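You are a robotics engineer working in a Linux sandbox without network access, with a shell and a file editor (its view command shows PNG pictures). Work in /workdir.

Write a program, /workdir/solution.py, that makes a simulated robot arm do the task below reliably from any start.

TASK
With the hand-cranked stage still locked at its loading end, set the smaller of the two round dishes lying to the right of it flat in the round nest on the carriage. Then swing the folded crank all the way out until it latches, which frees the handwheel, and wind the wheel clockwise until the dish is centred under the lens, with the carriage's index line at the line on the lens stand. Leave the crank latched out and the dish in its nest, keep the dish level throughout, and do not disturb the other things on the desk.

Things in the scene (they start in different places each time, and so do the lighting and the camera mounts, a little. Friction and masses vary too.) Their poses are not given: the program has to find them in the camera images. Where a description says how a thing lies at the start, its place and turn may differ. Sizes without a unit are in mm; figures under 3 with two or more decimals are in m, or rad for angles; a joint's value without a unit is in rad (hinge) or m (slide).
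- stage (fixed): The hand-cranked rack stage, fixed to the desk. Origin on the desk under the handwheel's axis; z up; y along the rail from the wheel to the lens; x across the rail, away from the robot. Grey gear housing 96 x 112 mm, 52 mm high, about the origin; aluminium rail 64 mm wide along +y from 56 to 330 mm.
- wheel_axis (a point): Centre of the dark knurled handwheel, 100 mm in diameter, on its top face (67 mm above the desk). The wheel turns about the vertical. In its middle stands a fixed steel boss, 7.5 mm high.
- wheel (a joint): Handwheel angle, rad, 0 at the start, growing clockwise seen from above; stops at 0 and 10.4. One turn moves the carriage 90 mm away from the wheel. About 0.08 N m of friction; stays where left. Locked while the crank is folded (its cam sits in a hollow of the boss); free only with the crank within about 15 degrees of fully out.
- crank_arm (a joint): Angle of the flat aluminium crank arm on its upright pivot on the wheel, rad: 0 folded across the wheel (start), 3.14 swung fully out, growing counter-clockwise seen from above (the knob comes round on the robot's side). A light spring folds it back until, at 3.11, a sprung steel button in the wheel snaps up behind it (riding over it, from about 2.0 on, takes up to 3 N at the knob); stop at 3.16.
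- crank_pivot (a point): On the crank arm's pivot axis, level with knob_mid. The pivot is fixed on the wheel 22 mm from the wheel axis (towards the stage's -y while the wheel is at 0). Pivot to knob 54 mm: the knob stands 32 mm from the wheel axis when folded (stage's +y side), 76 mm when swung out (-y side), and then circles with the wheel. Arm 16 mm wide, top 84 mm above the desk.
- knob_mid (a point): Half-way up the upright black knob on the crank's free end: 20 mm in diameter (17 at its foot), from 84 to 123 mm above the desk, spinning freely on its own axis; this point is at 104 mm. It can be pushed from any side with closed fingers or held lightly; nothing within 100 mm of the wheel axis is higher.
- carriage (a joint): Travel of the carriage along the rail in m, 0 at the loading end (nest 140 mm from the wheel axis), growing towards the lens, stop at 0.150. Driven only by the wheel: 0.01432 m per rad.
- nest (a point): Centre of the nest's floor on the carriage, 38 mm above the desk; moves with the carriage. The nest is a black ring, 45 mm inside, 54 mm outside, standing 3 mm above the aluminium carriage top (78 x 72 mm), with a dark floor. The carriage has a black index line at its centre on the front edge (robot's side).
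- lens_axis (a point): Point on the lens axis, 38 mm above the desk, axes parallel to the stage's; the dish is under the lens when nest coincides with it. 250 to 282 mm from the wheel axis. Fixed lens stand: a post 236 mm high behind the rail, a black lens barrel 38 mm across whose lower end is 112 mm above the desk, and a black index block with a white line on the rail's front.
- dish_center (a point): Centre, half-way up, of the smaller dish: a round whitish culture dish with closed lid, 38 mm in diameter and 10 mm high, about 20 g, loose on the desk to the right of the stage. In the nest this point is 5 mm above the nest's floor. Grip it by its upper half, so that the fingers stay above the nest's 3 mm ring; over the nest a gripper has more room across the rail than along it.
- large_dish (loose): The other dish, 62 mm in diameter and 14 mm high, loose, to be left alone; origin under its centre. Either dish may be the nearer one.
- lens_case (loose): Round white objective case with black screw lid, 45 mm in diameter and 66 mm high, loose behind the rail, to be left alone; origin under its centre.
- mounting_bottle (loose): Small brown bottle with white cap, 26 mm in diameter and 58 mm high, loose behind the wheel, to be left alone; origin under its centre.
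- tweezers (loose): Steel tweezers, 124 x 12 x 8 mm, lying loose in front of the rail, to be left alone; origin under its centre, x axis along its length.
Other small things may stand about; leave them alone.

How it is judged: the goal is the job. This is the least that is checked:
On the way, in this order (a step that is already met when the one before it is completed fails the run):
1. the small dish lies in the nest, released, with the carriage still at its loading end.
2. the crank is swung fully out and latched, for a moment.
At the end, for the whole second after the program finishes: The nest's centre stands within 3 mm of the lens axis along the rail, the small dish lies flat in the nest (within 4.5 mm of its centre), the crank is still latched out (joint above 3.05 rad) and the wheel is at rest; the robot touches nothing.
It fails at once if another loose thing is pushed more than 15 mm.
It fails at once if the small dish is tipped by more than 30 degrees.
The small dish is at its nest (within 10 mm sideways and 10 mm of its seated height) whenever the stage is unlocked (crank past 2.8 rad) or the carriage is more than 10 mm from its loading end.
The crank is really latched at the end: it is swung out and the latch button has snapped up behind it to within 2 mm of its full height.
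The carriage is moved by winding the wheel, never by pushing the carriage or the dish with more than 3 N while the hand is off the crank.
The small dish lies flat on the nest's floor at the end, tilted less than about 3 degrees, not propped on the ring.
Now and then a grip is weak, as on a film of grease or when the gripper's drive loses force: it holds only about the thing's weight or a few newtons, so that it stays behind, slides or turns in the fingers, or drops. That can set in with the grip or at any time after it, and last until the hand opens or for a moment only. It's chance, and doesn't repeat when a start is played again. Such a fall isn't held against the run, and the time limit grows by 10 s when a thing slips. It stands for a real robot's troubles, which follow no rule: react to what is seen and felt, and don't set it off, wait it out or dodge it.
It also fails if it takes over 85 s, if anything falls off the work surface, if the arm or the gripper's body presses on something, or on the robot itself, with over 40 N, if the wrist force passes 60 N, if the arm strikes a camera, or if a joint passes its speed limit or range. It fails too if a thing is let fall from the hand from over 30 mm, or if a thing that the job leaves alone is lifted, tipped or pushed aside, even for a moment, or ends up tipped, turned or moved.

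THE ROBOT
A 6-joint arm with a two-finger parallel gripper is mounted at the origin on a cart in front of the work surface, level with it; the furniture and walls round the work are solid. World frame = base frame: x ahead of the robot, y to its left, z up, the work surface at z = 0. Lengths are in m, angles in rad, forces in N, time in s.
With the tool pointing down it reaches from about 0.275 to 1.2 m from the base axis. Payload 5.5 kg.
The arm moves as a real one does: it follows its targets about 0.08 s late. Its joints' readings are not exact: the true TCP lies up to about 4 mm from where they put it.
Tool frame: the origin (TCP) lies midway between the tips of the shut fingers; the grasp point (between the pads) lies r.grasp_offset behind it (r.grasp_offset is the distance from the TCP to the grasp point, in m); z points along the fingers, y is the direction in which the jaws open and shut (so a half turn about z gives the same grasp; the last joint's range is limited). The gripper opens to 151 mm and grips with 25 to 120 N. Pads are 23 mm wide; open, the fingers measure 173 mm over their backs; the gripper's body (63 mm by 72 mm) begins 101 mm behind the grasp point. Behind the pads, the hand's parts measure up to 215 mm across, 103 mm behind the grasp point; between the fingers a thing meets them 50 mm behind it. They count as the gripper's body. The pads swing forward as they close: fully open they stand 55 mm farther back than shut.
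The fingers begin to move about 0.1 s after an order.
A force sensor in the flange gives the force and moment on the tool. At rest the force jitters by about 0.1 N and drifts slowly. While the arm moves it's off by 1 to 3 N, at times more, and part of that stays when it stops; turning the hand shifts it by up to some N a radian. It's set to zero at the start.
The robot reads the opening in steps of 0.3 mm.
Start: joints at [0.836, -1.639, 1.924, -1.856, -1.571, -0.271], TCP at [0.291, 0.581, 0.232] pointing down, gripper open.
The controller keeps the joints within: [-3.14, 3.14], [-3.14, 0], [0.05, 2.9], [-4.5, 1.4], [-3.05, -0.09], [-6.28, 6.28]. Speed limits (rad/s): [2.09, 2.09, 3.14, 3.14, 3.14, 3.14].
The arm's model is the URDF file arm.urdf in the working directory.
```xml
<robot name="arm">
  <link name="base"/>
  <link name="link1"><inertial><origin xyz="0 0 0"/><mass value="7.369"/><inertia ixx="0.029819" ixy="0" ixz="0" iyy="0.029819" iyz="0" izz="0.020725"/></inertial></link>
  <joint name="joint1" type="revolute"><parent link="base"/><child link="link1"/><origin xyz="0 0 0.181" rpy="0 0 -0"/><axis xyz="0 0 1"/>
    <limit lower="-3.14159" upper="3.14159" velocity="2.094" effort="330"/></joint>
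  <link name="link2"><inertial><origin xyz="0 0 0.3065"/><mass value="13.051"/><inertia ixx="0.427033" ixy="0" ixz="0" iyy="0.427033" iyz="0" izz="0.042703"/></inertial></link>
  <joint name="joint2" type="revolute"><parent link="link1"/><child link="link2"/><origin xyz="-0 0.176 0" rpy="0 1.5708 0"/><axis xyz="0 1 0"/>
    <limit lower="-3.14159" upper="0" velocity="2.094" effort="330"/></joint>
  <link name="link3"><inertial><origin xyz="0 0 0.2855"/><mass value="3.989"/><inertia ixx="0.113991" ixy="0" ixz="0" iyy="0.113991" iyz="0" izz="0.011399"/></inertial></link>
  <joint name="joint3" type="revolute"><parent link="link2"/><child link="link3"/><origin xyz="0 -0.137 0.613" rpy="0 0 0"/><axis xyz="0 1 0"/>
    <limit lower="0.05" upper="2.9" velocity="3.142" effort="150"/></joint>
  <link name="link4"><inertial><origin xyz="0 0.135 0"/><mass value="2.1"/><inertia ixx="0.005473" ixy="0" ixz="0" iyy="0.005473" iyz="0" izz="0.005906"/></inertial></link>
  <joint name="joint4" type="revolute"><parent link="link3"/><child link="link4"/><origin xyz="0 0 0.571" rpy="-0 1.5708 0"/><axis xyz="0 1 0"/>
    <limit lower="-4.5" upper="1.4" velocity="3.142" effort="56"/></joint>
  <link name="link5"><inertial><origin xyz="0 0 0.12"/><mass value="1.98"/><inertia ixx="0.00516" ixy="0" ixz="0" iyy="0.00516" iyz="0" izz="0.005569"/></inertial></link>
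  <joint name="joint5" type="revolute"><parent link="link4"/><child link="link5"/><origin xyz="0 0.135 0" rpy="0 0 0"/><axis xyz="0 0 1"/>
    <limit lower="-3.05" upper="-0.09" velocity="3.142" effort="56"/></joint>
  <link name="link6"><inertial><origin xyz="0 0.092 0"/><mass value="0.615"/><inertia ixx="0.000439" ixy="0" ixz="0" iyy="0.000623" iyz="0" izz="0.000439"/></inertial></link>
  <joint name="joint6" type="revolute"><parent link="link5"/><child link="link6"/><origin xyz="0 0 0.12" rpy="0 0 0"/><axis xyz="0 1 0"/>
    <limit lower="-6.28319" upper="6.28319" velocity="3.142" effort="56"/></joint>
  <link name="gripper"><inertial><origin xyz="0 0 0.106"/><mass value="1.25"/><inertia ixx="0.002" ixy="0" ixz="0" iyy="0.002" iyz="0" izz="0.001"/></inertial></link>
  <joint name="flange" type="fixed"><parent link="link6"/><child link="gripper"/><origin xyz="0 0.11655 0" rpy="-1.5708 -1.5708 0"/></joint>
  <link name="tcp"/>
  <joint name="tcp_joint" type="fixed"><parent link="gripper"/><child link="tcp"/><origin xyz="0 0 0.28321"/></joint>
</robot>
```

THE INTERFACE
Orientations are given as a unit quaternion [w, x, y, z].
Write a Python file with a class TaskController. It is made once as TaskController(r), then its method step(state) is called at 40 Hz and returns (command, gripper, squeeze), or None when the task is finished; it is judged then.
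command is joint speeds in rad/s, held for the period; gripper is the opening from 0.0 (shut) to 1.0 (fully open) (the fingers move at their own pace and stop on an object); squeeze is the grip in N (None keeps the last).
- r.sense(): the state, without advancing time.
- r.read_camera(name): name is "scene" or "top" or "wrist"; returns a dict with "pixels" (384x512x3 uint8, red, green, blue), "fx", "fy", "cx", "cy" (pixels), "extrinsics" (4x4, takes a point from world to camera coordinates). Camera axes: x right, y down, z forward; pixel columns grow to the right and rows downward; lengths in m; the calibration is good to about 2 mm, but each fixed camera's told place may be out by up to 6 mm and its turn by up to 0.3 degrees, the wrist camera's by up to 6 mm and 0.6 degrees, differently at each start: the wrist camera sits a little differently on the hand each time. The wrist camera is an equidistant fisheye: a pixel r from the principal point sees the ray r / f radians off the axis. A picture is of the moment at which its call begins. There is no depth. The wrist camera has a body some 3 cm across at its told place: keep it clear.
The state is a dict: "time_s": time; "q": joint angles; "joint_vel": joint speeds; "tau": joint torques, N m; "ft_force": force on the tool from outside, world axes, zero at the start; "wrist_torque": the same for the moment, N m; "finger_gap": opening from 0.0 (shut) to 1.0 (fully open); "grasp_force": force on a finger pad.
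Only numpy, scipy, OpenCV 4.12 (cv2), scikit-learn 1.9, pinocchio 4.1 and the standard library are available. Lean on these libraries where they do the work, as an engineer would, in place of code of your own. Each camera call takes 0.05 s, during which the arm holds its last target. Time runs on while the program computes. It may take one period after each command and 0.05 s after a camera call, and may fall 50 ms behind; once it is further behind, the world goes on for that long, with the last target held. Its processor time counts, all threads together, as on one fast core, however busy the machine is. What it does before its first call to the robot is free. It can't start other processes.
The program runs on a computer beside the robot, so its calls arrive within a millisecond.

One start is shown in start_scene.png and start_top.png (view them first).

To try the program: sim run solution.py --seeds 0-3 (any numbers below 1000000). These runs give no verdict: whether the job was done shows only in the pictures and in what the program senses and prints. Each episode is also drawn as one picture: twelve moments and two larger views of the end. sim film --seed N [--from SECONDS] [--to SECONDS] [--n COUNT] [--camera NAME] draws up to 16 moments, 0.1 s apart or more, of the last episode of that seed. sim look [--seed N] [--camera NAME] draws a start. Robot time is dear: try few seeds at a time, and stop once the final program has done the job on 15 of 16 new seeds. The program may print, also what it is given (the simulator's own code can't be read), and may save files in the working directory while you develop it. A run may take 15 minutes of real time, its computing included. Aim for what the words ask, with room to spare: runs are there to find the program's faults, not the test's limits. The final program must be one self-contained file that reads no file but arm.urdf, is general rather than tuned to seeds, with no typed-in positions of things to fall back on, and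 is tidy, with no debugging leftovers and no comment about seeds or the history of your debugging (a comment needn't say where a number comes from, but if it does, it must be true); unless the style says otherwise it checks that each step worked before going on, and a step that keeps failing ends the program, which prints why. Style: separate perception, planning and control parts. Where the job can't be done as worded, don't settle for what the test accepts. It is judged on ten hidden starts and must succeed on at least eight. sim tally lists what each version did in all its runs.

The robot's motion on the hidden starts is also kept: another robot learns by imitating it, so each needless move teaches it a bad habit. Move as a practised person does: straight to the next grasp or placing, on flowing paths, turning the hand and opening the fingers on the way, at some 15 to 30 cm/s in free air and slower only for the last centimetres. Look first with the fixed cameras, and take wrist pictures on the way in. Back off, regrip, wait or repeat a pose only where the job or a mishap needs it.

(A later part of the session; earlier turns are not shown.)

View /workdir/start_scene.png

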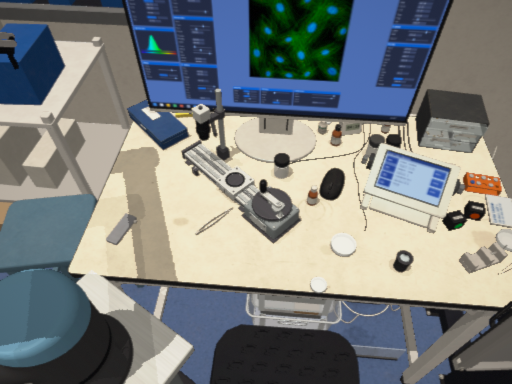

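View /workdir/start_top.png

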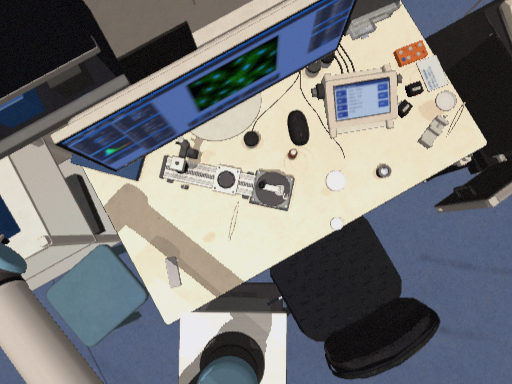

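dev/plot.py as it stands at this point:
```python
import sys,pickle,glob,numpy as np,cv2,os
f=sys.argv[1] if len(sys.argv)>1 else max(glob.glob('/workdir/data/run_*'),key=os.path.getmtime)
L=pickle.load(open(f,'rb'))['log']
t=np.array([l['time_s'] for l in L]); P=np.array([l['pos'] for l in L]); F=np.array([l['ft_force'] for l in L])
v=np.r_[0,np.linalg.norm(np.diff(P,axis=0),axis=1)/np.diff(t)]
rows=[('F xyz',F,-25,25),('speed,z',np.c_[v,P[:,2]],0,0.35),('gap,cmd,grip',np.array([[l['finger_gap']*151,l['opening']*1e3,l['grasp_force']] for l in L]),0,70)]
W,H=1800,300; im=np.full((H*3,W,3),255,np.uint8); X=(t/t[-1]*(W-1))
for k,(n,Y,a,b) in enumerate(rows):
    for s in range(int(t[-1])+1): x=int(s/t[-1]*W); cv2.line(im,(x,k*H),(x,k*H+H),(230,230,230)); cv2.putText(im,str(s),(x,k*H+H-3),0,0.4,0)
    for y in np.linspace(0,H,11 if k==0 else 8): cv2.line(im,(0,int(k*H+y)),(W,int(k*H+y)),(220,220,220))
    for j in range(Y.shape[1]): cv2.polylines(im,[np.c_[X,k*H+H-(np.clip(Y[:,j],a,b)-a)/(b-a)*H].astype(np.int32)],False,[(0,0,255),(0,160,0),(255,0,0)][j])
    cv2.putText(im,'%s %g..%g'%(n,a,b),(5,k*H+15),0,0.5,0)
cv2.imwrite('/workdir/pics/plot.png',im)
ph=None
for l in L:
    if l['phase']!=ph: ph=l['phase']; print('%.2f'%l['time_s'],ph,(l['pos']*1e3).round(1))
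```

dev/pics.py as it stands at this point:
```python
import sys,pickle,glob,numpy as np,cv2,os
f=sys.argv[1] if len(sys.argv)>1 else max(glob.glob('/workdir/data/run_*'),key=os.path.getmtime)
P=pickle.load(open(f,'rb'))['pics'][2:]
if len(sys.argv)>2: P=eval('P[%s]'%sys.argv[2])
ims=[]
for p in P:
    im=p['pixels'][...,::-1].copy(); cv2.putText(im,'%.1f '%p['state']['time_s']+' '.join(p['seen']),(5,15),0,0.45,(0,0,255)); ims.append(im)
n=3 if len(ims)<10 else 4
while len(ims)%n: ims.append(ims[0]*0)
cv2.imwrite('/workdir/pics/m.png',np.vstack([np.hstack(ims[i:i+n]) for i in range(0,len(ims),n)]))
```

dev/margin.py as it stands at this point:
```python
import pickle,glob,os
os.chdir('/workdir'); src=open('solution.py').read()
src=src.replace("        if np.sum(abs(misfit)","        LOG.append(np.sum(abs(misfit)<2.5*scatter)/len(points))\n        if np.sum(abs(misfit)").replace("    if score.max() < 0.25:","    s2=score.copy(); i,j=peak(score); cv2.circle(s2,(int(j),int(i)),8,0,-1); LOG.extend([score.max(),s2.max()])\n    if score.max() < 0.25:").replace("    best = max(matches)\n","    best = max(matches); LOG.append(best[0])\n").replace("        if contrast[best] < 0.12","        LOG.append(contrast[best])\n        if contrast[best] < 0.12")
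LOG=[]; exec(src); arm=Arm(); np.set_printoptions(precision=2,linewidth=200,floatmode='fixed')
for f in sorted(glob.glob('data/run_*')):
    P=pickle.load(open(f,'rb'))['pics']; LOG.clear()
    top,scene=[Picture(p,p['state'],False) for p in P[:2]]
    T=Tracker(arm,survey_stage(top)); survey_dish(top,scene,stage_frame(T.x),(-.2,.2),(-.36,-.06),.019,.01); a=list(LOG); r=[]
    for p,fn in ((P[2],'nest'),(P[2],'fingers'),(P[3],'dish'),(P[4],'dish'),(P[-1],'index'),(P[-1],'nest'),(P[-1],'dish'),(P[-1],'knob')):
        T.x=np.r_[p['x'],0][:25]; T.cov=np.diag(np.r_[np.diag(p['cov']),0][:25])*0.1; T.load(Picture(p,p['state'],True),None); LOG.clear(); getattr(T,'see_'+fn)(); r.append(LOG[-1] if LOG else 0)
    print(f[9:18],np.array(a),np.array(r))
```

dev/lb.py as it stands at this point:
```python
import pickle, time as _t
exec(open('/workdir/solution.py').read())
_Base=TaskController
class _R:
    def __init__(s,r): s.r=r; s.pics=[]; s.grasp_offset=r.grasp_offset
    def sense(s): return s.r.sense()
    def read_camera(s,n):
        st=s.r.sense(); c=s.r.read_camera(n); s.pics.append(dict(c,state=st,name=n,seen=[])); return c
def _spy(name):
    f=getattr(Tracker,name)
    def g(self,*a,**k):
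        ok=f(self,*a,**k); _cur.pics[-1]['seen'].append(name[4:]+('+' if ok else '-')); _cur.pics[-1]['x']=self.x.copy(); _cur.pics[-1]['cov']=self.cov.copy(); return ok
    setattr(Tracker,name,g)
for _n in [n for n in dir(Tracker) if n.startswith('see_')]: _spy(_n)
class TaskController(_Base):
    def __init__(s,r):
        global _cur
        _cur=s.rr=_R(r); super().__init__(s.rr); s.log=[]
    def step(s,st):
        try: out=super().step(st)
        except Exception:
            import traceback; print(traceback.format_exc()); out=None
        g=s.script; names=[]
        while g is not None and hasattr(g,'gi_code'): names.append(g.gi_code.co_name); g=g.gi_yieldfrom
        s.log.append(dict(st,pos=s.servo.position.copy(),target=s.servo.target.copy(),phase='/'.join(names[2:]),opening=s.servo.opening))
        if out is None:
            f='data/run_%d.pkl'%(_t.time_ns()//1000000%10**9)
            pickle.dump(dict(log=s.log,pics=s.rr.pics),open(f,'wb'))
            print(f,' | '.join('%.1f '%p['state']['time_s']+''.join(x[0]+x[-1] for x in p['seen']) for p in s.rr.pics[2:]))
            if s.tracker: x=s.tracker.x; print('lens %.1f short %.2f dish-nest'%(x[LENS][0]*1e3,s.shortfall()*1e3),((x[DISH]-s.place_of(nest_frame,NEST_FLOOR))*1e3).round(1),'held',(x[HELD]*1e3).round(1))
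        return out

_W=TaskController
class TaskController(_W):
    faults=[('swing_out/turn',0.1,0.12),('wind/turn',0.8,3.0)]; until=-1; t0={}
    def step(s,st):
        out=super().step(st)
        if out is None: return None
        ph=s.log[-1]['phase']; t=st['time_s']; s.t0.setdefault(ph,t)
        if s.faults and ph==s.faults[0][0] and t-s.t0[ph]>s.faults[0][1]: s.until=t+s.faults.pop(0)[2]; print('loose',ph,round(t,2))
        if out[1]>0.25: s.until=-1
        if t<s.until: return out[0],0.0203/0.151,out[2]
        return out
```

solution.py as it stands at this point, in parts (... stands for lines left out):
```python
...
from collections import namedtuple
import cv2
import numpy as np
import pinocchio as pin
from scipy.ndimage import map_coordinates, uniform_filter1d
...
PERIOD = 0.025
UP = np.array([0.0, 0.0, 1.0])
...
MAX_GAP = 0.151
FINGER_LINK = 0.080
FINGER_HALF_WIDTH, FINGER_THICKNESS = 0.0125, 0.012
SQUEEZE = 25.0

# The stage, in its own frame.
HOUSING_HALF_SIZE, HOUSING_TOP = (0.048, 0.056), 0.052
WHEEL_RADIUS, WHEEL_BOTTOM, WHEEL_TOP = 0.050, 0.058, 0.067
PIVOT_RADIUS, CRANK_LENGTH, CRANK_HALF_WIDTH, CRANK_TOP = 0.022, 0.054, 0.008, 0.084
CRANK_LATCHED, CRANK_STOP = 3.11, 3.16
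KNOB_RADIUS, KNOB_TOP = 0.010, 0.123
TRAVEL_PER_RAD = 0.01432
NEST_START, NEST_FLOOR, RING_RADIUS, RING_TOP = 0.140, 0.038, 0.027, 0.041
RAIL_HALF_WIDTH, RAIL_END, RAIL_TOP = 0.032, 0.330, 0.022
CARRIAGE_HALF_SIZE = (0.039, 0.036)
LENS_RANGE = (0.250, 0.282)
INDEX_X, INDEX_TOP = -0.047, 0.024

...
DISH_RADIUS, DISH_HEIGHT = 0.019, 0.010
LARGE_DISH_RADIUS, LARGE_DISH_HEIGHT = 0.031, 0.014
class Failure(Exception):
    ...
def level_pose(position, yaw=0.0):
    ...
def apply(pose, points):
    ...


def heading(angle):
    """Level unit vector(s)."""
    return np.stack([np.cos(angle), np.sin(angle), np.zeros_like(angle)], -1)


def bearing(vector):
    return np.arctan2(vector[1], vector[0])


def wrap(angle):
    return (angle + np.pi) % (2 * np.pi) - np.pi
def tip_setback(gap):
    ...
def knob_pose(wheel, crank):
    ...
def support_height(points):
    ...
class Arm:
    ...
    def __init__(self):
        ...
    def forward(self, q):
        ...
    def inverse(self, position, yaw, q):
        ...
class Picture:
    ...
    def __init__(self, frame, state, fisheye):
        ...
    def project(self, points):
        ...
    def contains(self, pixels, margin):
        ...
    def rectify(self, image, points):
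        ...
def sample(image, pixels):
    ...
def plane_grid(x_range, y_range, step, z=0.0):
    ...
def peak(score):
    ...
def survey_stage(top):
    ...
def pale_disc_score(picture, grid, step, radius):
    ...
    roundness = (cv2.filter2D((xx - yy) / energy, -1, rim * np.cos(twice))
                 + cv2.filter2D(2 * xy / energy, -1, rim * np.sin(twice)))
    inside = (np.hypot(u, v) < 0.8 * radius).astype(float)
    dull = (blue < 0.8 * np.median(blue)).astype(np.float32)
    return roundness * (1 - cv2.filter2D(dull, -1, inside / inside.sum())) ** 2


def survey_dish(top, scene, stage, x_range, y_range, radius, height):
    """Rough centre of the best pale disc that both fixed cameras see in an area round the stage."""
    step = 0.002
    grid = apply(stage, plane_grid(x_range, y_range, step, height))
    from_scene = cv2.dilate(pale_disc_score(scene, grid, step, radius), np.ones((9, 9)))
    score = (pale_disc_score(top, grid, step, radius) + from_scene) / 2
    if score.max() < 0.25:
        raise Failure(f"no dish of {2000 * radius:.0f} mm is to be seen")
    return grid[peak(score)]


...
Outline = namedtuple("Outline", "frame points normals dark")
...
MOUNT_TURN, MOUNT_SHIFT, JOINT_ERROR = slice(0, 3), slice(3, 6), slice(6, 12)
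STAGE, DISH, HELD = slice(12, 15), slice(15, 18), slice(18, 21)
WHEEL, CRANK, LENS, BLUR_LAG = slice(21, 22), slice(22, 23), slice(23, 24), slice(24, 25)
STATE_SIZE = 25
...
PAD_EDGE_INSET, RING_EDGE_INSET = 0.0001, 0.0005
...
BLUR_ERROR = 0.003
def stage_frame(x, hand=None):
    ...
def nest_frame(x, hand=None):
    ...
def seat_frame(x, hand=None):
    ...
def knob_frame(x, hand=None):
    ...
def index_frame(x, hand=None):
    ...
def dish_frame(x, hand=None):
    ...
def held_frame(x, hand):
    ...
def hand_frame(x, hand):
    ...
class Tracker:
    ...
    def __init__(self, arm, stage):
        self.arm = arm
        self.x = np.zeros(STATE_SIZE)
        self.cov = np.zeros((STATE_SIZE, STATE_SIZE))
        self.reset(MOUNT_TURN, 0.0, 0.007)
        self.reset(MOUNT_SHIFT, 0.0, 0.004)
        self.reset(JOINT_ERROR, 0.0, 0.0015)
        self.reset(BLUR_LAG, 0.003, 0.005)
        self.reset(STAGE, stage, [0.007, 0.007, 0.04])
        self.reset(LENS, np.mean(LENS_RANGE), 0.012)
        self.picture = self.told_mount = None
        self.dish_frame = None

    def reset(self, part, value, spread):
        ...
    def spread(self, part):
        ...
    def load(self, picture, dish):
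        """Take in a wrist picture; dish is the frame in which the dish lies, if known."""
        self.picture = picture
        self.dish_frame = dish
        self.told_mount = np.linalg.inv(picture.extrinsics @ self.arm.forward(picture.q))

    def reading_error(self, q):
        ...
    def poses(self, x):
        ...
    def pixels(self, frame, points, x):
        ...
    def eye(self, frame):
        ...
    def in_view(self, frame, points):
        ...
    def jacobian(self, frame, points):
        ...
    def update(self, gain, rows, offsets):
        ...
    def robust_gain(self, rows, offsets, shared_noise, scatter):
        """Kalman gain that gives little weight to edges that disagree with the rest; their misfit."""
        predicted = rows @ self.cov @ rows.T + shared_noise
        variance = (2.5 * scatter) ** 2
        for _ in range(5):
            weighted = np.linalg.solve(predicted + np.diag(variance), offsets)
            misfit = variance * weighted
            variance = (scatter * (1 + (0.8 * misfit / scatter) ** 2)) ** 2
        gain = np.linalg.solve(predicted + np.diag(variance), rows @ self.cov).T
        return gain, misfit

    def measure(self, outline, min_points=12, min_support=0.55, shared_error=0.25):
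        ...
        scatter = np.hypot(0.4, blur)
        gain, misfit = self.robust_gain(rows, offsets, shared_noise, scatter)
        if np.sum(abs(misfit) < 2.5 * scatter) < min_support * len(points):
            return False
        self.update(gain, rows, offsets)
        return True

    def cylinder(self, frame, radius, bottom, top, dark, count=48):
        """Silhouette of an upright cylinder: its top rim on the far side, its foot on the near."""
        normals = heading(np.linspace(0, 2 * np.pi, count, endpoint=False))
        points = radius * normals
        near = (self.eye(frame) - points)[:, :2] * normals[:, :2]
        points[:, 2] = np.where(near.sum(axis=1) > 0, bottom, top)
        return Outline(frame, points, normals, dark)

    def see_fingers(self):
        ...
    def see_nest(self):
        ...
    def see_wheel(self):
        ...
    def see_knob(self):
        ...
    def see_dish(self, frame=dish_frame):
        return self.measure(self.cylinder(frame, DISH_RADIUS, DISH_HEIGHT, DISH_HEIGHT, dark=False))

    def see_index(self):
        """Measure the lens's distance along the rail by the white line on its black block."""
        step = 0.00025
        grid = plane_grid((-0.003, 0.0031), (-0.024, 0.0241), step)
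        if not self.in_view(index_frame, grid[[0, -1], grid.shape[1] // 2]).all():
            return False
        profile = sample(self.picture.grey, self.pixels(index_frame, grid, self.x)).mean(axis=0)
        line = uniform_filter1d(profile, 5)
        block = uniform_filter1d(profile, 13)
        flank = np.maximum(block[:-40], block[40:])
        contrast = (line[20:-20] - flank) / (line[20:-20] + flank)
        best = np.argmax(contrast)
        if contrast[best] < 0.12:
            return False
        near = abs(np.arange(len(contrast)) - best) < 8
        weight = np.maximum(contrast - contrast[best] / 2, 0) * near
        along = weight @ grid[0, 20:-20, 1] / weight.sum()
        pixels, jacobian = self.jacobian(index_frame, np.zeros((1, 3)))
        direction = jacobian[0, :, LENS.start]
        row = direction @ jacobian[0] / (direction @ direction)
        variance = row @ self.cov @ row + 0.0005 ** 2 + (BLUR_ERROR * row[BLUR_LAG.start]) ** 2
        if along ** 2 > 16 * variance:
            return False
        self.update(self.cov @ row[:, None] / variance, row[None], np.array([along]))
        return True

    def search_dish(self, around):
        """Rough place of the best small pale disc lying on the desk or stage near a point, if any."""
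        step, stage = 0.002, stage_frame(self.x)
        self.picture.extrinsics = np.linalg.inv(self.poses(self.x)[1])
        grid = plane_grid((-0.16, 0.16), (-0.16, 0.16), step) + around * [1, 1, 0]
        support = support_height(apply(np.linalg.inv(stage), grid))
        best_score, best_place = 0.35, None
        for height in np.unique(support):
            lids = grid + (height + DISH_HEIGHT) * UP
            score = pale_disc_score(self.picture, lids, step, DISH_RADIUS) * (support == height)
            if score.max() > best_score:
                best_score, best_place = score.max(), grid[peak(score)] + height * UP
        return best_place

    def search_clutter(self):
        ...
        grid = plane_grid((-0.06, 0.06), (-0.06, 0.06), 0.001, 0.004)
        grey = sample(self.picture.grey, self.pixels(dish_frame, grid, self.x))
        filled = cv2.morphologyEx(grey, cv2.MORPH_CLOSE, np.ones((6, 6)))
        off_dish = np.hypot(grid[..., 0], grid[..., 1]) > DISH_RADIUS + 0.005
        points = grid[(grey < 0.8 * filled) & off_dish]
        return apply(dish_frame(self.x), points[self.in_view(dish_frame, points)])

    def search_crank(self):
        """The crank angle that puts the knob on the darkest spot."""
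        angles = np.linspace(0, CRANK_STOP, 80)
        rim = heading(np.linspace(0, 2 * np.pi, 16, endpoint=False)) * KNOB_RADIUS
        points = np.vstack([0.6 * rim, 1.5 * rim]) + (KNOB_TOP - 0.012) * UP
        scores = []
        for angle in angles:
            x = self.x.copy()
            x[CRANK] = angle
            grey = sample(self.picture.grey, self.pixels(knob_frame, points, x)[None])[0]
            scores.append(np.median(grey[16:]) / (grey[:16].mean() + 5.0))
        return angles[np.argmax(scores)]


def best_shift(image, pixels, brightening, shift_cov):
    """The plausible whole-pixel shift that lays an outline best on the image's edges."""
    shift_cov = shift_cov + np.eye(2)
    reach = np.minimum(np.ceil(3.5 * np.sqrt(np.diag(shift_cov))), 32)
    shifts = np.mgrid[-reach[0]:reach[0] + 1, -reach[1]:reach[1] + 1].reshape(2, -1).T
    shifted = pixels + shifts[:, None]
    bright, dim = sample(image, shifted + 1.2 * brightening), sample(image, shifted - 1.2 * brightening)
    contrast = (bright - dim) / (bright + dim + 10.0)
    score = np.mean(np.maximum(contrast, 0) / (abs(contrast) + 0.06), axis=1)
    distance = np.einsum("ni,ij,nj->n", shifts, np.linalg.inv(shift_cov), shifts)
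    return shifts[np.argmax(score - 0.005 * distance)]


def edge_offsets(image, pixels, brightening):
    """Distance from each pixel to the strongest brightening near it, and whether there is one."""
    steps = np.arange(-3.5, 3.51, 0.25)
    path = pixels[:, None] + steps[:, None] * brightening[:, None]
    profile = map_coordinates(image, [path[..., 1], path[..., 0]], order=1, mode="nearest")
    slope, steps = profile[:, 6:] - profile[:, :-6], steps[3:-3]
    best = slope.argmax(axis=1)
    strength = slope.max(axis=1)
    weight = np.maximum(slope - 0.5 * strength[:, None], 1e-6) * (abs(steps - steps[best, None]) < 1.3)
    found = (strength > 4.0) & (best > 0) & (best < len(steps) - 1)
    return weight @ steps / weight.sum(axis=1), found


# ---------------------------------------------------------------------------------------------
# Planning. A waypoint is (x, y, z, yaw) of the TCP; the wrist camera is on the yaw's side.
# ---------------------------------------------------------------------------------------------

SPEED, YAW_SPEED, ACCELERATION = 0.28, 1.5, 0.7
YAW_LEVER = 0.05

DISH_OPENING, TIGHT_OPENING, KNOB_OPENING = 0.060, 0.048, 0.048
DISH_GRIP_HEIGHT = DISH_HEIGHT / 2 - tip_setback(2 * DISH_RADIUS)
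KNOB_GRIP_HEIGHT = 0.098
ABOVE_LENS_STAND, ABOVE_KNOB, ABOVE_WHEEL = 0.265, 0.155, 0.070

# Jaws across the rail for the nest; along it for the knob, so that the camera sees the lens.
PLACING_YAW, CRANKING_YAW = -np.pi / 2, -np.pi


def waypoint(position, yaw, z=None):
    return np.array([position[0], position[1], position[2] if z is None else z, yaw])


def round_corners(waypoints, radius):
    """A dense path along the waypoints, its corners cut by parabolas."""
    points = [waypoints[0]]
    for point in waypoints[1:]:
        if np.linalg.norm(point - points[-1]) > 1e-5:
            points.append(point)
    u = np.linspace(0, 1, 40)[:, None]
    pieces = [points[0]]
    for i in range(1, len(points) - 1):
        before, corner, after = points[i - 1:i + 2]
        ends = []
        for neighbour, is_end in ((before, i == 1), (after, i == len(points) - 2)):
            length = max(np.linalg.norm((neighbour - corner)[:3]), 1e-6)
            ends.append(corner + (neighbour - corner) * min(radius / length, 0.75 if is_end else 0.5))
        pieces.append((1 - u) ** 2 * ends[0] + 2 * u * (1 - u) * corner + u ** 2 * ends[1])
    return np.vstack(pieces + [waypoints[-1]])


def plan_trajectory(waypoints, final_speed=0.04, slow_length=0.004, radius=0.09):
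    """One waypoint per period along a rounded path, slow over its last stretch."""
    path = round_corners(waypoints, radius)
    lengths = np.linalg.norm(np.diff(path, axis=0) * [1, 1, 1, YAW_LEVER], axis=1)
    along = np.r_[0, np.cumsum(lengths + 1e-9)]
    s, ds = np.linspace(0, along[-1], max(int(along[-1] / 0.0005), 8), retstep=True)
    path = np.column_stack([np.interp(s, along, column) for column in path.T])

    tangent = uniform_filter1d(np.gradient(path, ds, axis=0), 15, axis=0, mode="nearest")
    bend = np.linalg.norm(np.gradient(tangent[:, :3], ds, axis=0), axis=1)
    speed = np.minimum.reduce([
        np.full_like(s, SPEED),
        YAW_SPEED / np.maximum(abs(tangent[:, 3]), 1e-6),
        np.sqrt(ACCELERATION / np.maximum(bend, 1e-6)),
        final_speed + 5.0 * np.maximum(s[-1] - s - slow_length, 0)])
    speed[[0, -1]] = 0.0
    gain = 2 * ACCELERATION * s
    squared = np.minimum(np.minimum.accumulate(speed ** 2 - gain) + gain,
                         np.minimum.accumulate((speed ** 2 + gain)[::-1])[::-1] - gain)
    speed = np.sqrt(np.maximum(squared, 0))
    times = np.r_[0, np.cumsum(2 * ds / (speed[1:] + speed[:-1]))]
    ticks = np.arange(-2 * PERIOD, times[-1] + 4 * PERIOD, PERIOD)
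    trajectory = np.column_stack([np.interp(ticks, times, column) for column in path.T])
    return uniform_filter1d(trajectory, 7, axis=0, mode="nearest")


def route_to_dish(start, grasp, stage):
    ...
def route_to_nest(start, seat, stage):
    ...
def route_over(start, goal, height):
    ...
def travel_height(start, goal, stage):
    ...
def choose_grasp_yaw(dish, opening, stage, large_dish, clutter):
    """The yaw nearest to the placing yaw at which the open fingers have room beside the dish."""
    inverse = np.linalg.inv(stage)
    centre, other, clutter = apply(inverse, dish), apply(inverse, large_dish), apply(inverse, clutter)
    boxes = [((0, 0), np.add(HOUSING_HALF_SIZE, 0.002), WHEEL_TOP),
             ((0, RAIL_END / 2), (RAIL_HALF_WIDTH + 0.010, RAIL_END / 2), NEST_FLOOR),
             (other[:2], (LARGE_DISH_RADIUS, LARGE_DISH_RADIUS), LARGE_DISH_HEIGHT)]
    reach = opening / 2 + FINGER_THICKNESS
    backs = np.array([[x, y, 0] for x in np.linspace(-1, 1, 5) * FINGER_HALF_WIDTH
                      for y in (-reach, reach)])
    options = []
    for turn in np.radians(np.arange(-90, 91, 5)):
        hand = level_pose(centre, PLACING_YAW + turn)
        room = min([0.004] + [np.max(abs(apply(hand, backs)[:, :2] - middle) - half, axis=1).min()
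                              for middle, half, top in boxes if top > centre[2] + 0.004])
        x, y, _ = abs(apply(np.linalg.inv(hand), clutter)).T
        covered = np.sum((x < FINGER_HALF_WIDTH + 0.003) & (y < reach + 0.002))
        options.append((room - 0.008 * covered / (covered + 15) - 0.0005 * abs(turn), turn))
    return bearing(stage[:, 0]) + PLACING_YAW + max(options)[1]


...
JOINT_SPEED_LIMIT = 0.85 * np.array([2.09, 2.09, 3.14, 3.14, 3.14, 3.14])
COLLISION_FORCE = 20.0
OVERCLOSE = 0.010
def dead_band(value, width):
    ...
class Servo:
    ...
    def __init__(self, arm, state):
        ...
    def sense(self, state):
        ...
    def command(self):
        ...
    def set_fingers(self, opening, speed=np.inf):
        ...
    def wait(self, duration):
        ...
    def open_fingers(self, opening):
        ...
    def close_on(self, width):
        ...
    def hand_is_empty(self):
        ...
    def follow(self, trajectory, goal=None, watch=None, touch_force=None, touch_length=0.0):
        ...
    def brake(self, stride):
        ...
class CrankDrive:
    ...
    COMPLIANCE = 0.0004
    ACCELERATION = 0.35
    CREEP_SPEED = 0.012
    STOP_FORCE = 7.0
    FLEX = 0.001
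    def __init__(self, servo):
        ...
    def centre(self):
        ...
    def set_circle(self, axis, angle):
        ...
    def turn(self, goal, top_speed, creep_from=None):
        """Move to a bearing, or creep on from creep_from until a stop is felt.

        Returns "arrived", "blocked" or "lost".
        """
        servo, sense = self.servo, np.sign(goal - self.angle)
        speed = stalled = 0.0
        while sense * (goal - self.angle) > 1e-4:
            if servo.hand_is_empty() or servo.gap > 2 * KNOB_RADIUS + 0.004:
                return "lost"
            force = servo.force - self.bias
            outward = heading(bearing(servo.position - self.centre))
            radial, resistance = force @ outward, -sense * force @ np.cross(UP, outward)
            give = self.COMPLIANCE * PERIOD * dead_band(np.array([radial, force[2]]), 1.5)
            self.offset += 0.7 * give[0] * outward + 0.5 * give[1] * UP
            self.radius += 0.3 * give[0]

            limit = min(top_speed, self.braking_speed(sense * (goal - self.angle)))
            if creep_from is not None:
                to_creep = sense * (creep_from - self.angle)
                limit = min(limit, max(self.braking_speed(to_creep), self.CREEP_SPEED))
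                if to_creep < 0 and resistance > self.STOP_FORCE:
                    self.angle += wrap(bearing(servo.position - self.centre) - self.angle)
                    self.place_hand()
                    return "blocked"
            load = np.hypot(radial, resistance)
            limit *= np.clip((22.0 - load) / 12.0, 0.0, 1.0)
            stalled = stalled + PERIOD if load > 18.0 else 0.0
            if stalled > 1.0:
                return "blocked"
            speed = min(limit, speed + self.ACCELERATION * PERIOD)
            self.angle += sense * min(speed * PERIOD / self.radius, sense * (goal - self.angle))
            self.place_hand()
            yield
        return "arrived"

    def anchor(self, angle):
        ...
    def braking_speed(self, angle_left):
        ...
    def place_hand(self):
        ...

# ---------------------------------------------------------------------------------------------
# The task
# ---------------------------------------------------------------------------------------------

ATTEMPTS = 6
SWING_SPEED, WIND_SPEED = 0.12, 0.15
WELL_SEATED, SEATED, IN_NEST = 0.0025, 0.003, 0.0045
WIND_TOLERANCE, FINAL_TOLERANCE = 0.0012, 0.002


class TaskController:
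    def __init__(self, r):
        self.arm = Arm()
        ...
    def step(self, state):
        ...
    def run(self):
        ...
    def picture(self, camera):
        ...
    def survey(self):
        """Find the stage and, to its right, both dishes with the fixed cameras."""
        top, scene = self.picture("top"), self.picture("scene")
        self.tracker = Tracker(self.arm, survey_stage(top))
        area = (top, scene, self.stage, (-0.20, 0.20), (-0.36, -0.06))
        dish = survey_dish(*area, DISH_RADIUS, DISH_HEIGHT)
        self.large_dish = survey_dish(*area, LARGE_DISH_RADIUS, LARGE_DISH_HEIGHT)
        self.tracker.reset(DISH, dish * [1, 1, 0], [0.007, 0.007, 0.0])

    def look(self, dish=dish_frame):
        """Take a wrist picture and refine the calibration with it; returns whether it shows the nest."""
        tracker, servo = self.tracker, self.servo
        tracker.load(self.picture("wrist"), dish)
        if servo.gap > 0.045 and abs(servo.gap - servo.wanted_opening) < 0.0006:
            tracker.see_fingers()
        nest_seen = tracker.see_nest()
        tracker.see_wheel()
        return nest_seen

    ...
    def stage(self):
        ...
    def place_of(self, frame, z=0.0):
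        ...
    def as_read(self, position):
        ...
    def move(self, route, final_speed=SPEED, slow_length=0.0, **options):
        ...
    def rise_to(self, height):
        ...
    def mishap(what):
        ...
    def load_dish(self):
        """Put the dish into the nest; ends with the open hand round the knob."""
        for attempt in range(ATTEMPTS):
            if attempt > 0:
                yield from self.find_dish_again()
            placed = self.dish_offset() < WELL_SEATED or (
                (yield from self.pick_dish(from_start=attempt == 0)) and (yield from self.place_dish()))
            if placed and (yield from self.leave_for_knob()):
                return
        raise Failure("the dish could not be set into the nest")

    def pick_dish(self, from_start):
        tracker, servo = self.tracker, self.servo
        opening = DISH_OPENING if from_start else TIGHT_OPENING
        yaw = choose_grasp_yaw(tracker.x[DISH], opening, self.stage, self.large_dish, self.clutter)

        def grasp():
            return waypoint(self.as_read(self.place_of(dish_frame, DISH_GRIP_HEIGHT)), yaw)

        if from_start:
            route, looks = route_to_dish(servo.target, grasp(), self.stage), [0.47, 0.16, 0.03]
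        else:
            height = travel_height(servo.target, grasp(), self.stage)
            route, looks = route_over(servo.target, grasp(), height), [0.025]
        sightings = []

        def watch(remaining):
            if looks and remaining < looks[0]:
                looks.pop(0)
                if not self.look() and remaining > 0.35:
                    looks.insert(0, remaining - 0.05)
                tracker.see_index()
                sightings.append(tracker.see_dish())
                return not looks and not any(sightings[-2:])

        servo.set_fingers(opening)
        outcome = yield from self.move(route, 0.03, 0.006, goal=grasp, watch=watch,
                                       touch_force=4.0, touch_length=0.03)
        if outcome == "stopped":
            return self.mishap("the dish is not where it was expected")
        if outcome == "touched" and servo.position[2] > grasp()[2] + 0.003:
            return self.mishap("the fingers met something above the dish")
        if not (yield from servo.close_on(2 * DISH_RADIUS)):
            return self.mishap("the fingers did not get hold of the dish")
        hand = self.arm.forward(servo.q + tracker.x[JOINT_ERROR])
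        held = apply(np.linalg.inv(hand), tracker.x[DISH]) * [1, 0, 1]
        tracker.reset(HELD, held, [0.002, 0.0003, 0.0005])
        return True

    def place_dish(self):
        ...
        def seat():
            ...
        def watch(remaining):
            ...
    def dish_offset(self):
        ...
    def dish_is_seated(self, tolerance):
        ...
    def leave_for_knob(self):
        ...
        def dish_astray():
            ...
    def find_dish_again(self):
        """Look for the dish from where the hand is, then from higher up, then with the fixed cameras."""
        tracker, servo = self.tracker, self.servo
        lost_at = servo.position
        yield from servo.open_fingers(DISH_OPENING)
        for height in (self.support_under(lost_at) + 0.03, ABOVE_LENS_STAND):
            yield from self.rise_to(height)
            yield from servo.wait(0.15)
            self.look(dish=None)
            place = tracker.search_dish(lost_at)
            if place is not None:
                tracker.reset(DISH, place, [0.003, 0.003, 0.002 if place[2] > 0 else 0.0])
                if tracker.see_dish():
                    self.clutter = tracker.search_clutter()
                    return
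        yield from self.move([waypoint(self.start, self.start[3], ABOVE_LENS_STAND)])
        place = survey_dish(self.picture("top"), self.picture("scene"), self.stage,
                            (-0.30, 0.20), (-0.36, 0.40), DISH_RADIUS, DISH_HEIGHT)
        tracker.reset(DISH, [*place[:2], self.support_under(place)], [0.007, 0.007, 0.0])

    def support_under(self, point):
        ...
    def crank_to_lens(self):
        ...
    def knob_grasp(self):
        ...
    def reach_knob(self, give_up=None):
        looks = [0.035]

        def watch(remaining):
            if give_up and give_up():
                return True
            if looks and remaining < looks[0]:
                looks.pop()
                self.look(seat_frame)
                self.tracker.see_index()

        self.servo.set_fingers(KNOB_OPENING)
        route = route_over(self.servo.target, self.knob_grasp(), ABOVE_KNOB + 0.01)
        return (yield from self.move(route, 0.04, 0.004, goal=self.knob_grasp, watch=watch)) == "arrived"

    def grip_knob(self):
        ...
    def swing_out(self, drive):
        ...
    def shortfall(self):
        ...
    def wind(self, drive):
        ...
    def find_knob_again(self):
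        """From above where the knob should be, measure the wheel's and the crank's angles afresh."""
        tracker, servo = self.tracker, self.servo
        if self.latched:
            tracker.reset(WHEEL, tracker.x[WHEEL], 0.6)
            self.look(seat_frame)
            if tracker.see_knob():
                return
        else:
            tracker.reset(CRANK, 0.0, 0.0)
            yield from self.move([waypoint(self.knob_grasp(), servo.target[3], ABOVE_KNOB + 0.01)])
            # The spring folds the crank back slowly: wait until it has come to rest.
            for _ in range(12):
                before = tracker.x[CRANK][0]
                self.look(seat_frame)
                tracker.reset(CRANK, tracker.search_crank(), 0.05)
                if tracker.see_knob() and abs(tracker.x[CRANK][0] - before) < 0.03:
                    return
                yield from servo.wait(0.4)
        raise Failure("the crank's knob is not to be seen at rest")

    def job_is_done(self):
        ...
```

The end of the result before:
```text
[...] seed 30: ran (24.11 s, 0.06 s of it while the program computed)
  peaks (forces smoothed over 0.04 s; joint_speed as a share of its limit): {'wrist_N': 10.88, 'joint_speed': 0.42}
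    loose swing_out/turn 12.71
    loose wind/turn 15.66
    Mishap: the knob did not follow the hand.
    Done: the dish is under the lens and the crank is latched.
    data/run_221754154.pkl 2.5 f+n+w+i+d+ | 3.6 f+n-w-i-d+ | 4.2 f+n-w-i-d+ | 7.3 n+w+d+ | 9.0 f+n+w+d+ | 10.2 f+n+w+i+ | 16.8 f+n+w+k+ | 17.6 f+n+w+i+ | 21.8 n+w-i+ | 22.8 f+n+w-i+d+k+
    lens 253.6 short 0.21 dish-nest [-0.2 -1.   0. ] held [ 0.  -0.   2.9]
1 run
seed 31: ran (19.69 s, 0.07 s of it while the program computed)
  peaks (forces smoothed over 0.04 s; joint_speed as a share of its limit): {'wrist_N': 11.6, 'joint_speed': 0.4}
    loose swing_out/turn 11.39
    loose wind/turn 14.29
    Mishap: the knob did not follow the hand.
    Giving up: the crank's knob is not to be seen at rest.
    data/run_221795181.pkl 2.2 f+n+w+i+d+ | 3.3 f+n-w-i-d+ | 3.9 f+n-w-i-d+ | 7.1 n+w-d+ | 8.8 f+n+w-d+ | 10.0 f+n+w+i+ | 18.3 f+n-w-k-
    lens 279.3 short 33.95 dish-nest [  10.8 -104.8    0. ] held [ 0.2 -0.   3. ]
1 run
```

```bash
cd /workdir; python3 dev/plot.py data/run_221795181.pkl | tail -8; python3 dev/pics.py data/run_221795181.pkl 4:; python3 - <<'E'
import pickle,cv2,numpy as np
P=pickle.load(open('/workdir/data/run_221452325.pkl','rb'))['pics']
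a=cv2.imread('/workdir/pics/m.png')
cv2.imwrite('/workdir/pics/m.png',np.vstack([a,np.hstack([P[i]['pixels'][...,::-1] for i in(0,1,3)])]))
E
```

View /workdir/pics/m.png

View /workdir/pics/plot.png

```text
10.59 wait [444.8  23.   97.8]
10.69 grip_knob/close_on [444.8  23.   97.3]
11.27 swing_out/turn [445.1  23.5  97.5]
13.39 swing_out/wait [457.2 -83.2  97.7]
13.49 wind/turn [457.  -83.2  97.7]
17.47 open_fingers [390.4 -57.6  97.9]
17.62 rise_to/follow [383.6 -49.1  97.8]
18.34  [383.8 -49.2 154.6]
```

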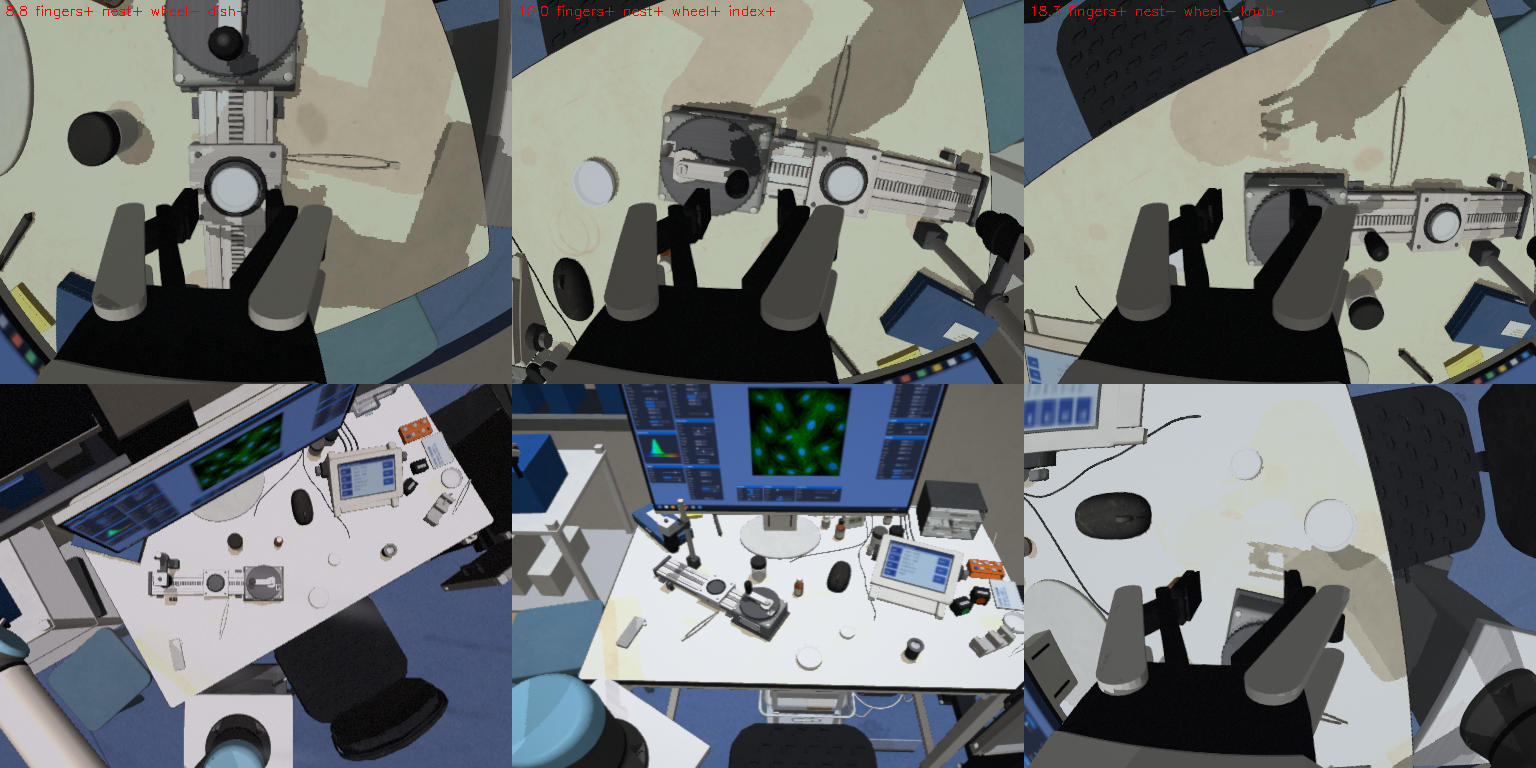

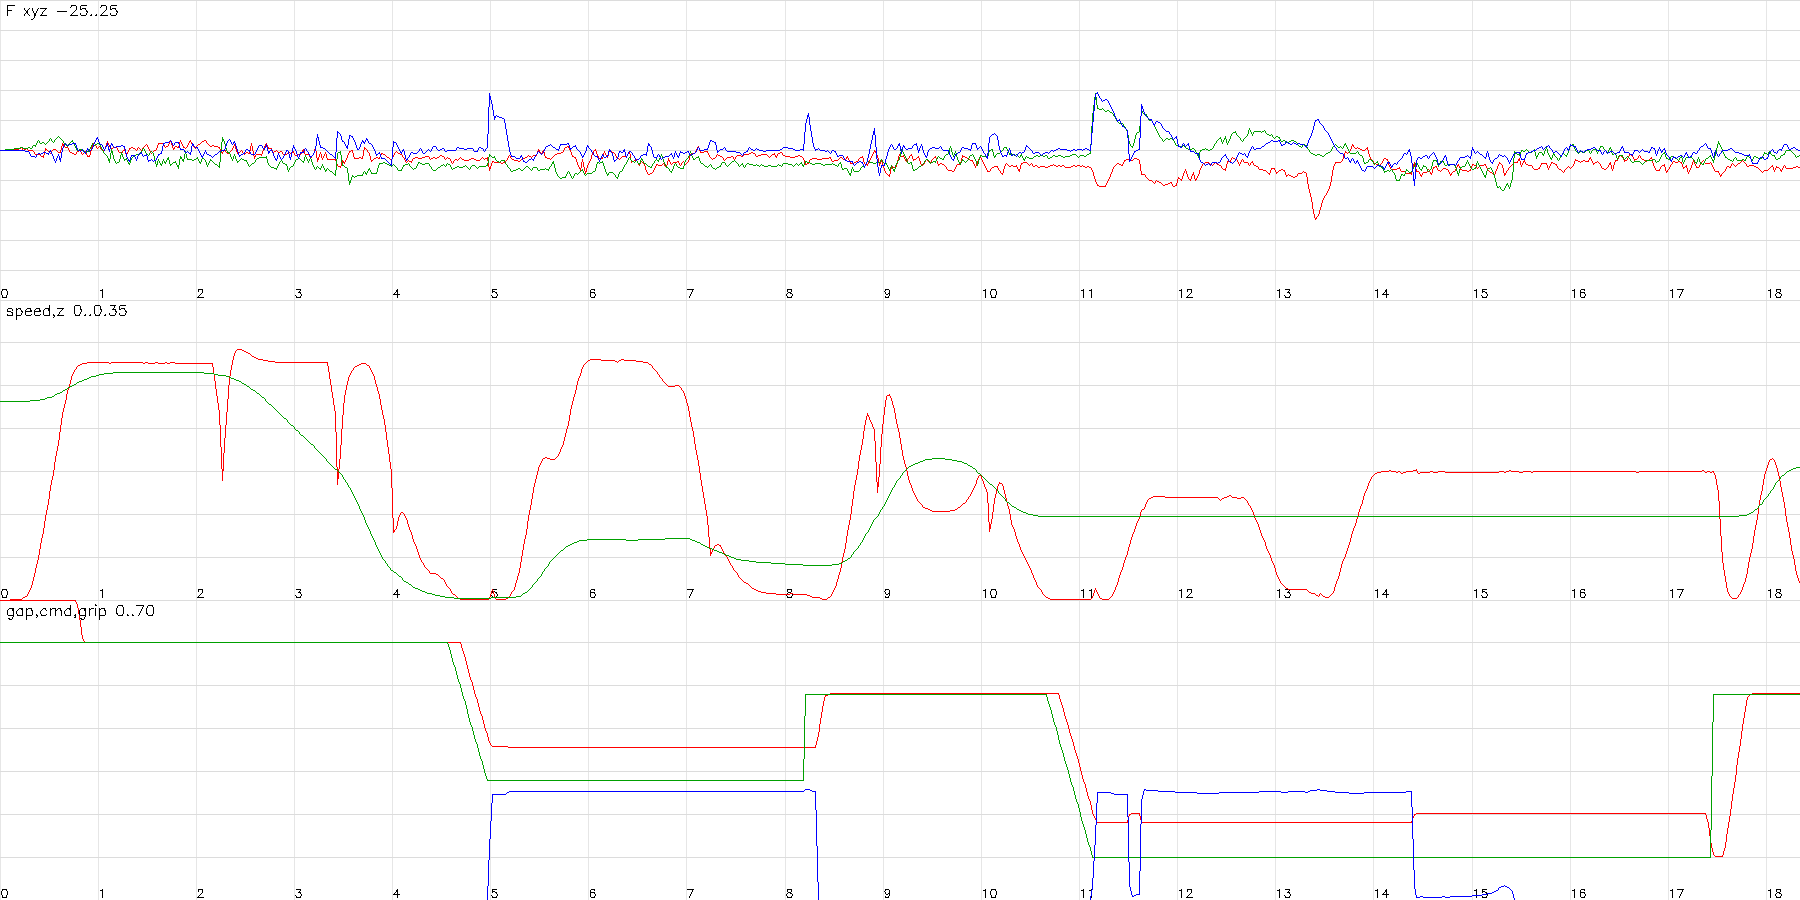

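```bash
cd /workdir; python3 - <<'E'
s=open('solution.py').read()
def rep(a,b):
    global s
    assert s.count(a)==1,a
    s=s.replace(a,b)
rep('''radius, height):
    """Rough centre of the best pale disc that both fixed cameras see in an area round the stage."""''','''radius, height, other_dish=None):
    """Rough centre of the best pale disc that both fixed cameras see in an area by the stage."""''')
rep('''    if score.max() < 0.25:''','''    if other_dish is not None:
        score *= np.linalg.norm(grid - other_dish, axis=-1) > LARGE_DISH_RADIUS + DISH_RADIUS
    if score.max() < 0.2:''')
rep('''        dish = survey_dish(*area, DISH_RADIUS, DISH_HEIGHT)
        self.large_dish = survey_dish(*area, LARGE_DISH_RADIUS, LARGE_DISH_HEIGHT)
''','''        self.large_dish = survey_dish(*area, LARGE_DISH_RADIUS, LARGE_DISH_HEIGHT)
        dish = survey_dish(*area, DISH_RADIUS, DISH_HEIGHT, self.large_dish)
''')
rep("(-0.36, 0.40), DISH_RADIUS, DISH_HEIGHT)","(-0.36, 0.40), DISH_RADIUS, DISH_HEIGHT, self.large_dish)")
rep("        return self.measure(self.cylinder(frame, DISH_RADIUS, DISH_HEIGHT, DISH_HEIGHT, dark=False))","        outline = self.cylinder(frame, DISH_RADIUS, DISH_HEIGHT, DISH_HEIGHT, dark=False)\n        return self.measure(outline, min_support=0.45)")
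a=s.index("    def search_crank("); b=s.index("def best_shift")
s=s[:a]+'''    def search_angle(self, part, angles, frame, dark_points, bright_points):
        """The wheel's or crank's angle that best lays a thing's dark and bright points on such."""
        points, scores = np.vstack([dark_points, bright_points]), []
        for angle in angles:
            x = self.x.copy()
            x[part] = angle
            grey = sample(self.picture.grey, self.pixels(frame, points, x)[None])[0]
            dark, bright = np.split(grey, [len(dark_points)])
            scores.append(np.median(bright) / (dark.mean() + 5.0))
        return angles[np.argmax(scores)]

    def search_crank(self):
        """Rough crank angle, from the black knob."""
        return self.search_angle(CRANK, np.linspace(0, CRANK_STOP, 80), knob_frame,
                                 circle(0.6 * KNOB_RADIUS, KNOB_TOP - 0.012),
                                 circle(1.5 * KNOB_RADIUS, KNOB_TOP - 0.012))

    def search_wheel(self):
        """Rough wheel angle, from the nest's black ring."""
        return self.search_angle(WHEEL, np.linspace(0, WHEEL_STOP, 150), nest_frame,
                                 circle(RING_RADIUS - 0.002, RING_TOP),
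                                 circle(RING_RADIUS + 0.005, NEST_FLOOR))


'''+s[b:]
rep('''def bearing(''','''def circle(radius, z=0.0, count=48):
    return radius * heading(np.linspace(0, 2 * np.pi, count, endpoint=False)) + z * UP


def bearing(''')
rep("dark, count=48):","dark):")
rep("        normals = heading(np.linspace(0, 2 * np.pi, count, endpoint=False))\n        points = radius * normals\n","        points, normals = circle(radius), circle(1.0)\n")
rep("TRAVEL_PER_RAD = 0.01432","WHEEL_STOP, TRAVEL_PER_RAD = 10.4, 0.01432")
rep('''            if tracker.see_knob():
                return
        else:''','''            if tracker.see_knob():
                return
            overview = self.as_read(apply(self.stage, [0.04, 0.04, ABOVE_KNOB + 0.03]))
            yield from self.move([waypoint(overview, servo.target[3])])
            self.look(seat_frame)
            tracker.reset(WHEEL, tracker.search_wheel(), 0.15)
            if tracker.see_nest():
                return
        else:''')
rep('''"the crank's knob is not to be seen at rest"''','''"the crank's knob cannot be found at rest"''')
rep("        speed = stalled = 0.0\n","        speed = stalled = slack = 0.0\n")
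rep("            if servo.hand_is_empty() or servo.gap > 2 * KNOB_RADIUS + 0.004:","            slack = slack + PERIOD if servo.grip < SQUEEZE / 8 else 0.0\n            if slack > 0.2 or servo.hand_is_empty() or servo.gap > 2 * KNOB_RADIUS + 0.004:")
# line lengths and small tidying
rep("Kalman gain that gives little weight to edges that disagree with the rest; their misfit.","Kalman gain that discounts edges which disagree with the rest, and each one's misfit.")
rep("Rough place of the best small pale disc lying on the desk or stage near a point, if any.","Rough place of the best small pale disc on the desk or stage near a point, if any.")
rep("    bright, dim = sample(image, shifted + 1.2 * brightening), sample(image, shifted - 1.2 * brightening)","    bright = sample(image, shifted + 1.2 * brightening)\n    dim = sample(image, shifted - 1.2 * brightening)")
rep("    weight = np.maximum(slope - 0.5 * strength[:, None], 1e-6) * (abs(steps - steps[best, None]) < 1.3)","    near_best = abs(steps - steps[best, None]) < 1.3\n    weight = np.maximum(slope - 0.5 * strength[:, None], 1e-6) * near_best")
rep("            ends.append(corner + (neighbour - corner) * min(radius / length, 0.75 if is_end else 0.5))","            cut = min(radius / length, 0.75 if is_end else 0.5)\n            ends.append(corner + (neighbour - corner) * cut)")
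rep("    centre, other, clutter = apply(inverse, dish), apply(inverse, large_dish), apply(inverse, clutter)","    centre, other, clutter = (apply(inverse, points) for points in (dish, large_dish, clutter))")
rep("Take a wrist picture and refine the calibration with it; returns whether it shows the nest.","Take a wrist picture and refine the calibration; returns whether it shows the nest.")
rep('''                (yield from self.pick_dish(from_start=attempt == 0)) and (yield from self.place_dish()))''','''                (yield from self.pick_dish(from_start=attempt == 0))
                and (yield from self.place_dish()))''')
rep("Look for the dish from where the hand is, then from higher up, then with the fixed cameras.","Look for the dish from where the hand is, from higher up, then by the fixed cameras.")
rep('''        return (yield from self.move(route, 0.04, 0.004, goal=self.knob_grasp, watch=watch)) == "arrived"''','''        outcome = yield from self.move(route, 0.04, 0.004, goal=self.knob_grasp, watch=watch)
        return outcome == "arrived"''')
rep("        pixels, jacobian = self.jacobian(index_frame","        _, jacobian = self.jacobian(index_frame")
rep("def plan_trajectory(waypoints, final_speed=0.04, slow_length=0.004, radius=0.09):","def plan_trajectory(waypoints, final_speed, slow_length):")
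rep("round_corners(waypoints, radius)\n    lengths","round_corners(waypoints, CORNER_RADIUS)\n    lengths")
rep("YAW_LEVER = 0.05\n","CORNER_RADIUS = 0.09\nYAW_LEVER = 0.05  # a radian of turn counts as this much path\n")
rep("        self.picture = self.told_mount = None\n        self.dish_frame = None\n","        self.picture = self.told_mount = self.dish_lies_in = None\n")
s=s.replace("self.dish_frame","self.dish_lies_in")
rep('''        if from_start:
            route, looks''','''        # Pictures are taken with these lengths of path to go; the first must show the stage.
        if from_start:
            route, looks''')
rep("WELL_SEATED, SEATED, IN_NEST =","# The dish's distance from the nest's centre: after a mishap, after placing, and at the end.\nWELL_SEATED, SEATED, IN_NEST =")
open('solution.py','w').write(s)
E
awk 'length>100' solution.py; python3 -m pyflakes solution.py 2>&1 | head
sed -i 's/    if score.max() < 0.25:/    if score.max() < 0.2:/g; s/,.019,.01); a=/,.019,.01,survey_dish(top,scene,stage_frame(T.x),(-.2,.2),(-.36,-.06),.031,.014)); a=/' dev/margin.py; python3 dev/margin.py | cut -c1-38 | sort -k5 | head -6
# variant in which the loss also goes unfelt, to exercise the wide search
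sed 's/^        out=super().step(st)$/        out=super().step(dict(st,grasp_force=25.0))/' dev/lb.py > dev/lc.py
sim run dev/lb.py --seeds 31 | grep -v -e drawn -e printed; sim run dev/lc.py --seeds 31 | grep -v -e drawn -e printed
```

```text
        """The knob is known to stand at this bearing: take up how far it has slid in the fingers."""
        """From above where the knob should be, measure the wheel's and the crank's angles afresh."""
        return abs(self.shortfall()) < FINAL_TOLERANCE or self.mishap("the carriage is off the lens")
221452325 [0.83 0.51 0.35 0.45 0.24] [
220806915 [0.83 0.63 0.40 0.62 0.46] [
220759073 [0.86 0.64 0.48 0.65 0.43] [
221401506 [0.84 0.81 0.51 0.74 0.42] [
220797662 [0.84 0.86 0.52 0.82 0.38] [
221007234 [0.86 0.84 0.51 0.84 0.49] [
seed 31: ran (24.26 s, 0.06 s of it while the program computed)
  peaks (forces smoothed over 0.04 s; joint_speed as a share of its limit): {'wrist_N': 11.58, 'joint_speed': 0.4}
    loose swing_out/turn 11.38
    loose wind/turn 14.33
    Mishap: the knob did not follow the hand.
    Done: the dish is under the lens and the crank is latched.
    data/run_221895449.pkl 2.2 f+n+w+i+d+ | 3.3 f+n-w-i-d+ | 3.9 f+n-w-i-d+ | 7.1 n+w-d+ | 8.8 f+n+w-d+ | 10.0 f+n+w+i+ | 15.6 f+n+w-k+ | 16.2 f+n+w-i+ | 22.0 n+w+i+ | 22.9 f+n+w+i+d+k+
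    lens 280.2 short -0.03 dish-nest [ 0.  -0.2  0. ] held [ 0.2 -0.   2.9]
1 run
seed 31: ran (27.62 s, 0.07 s of it while the program computed)
  peaks (forces smoothed over 0.04 s; joint_speed as a share of its limit): {'wrist_N': 11.6, 'joint_speed': 0.4}
    loose swing_out/turn 11.39
    loose wind/turn 14.29
    Mishap: the knob did not follow the hand.
    Done: the dish is under the lens and the crank is latched.
    data/run_221945960.pkl 2.2 f+n+w+i+d+ | 3.3 f+n-w-i-d+ | 3.9 f+n-w-i-d+ | 7.1 n+w-d+ | 8.8 f+n+w-d+ | 10.0 f+n+w+i+ | 18.3 f+n-w-k- | 19.4 f+n-w+n+ | 20.1 f+n+w+i+ | 25.3 n+w+i+ | 26.3 f+n+w+i+d+k+
    lens 279.9 short 0.47 dish-nest [-0.1 -0.2  0. ] held [ 0.2 -0.   2.9]
1 run
```

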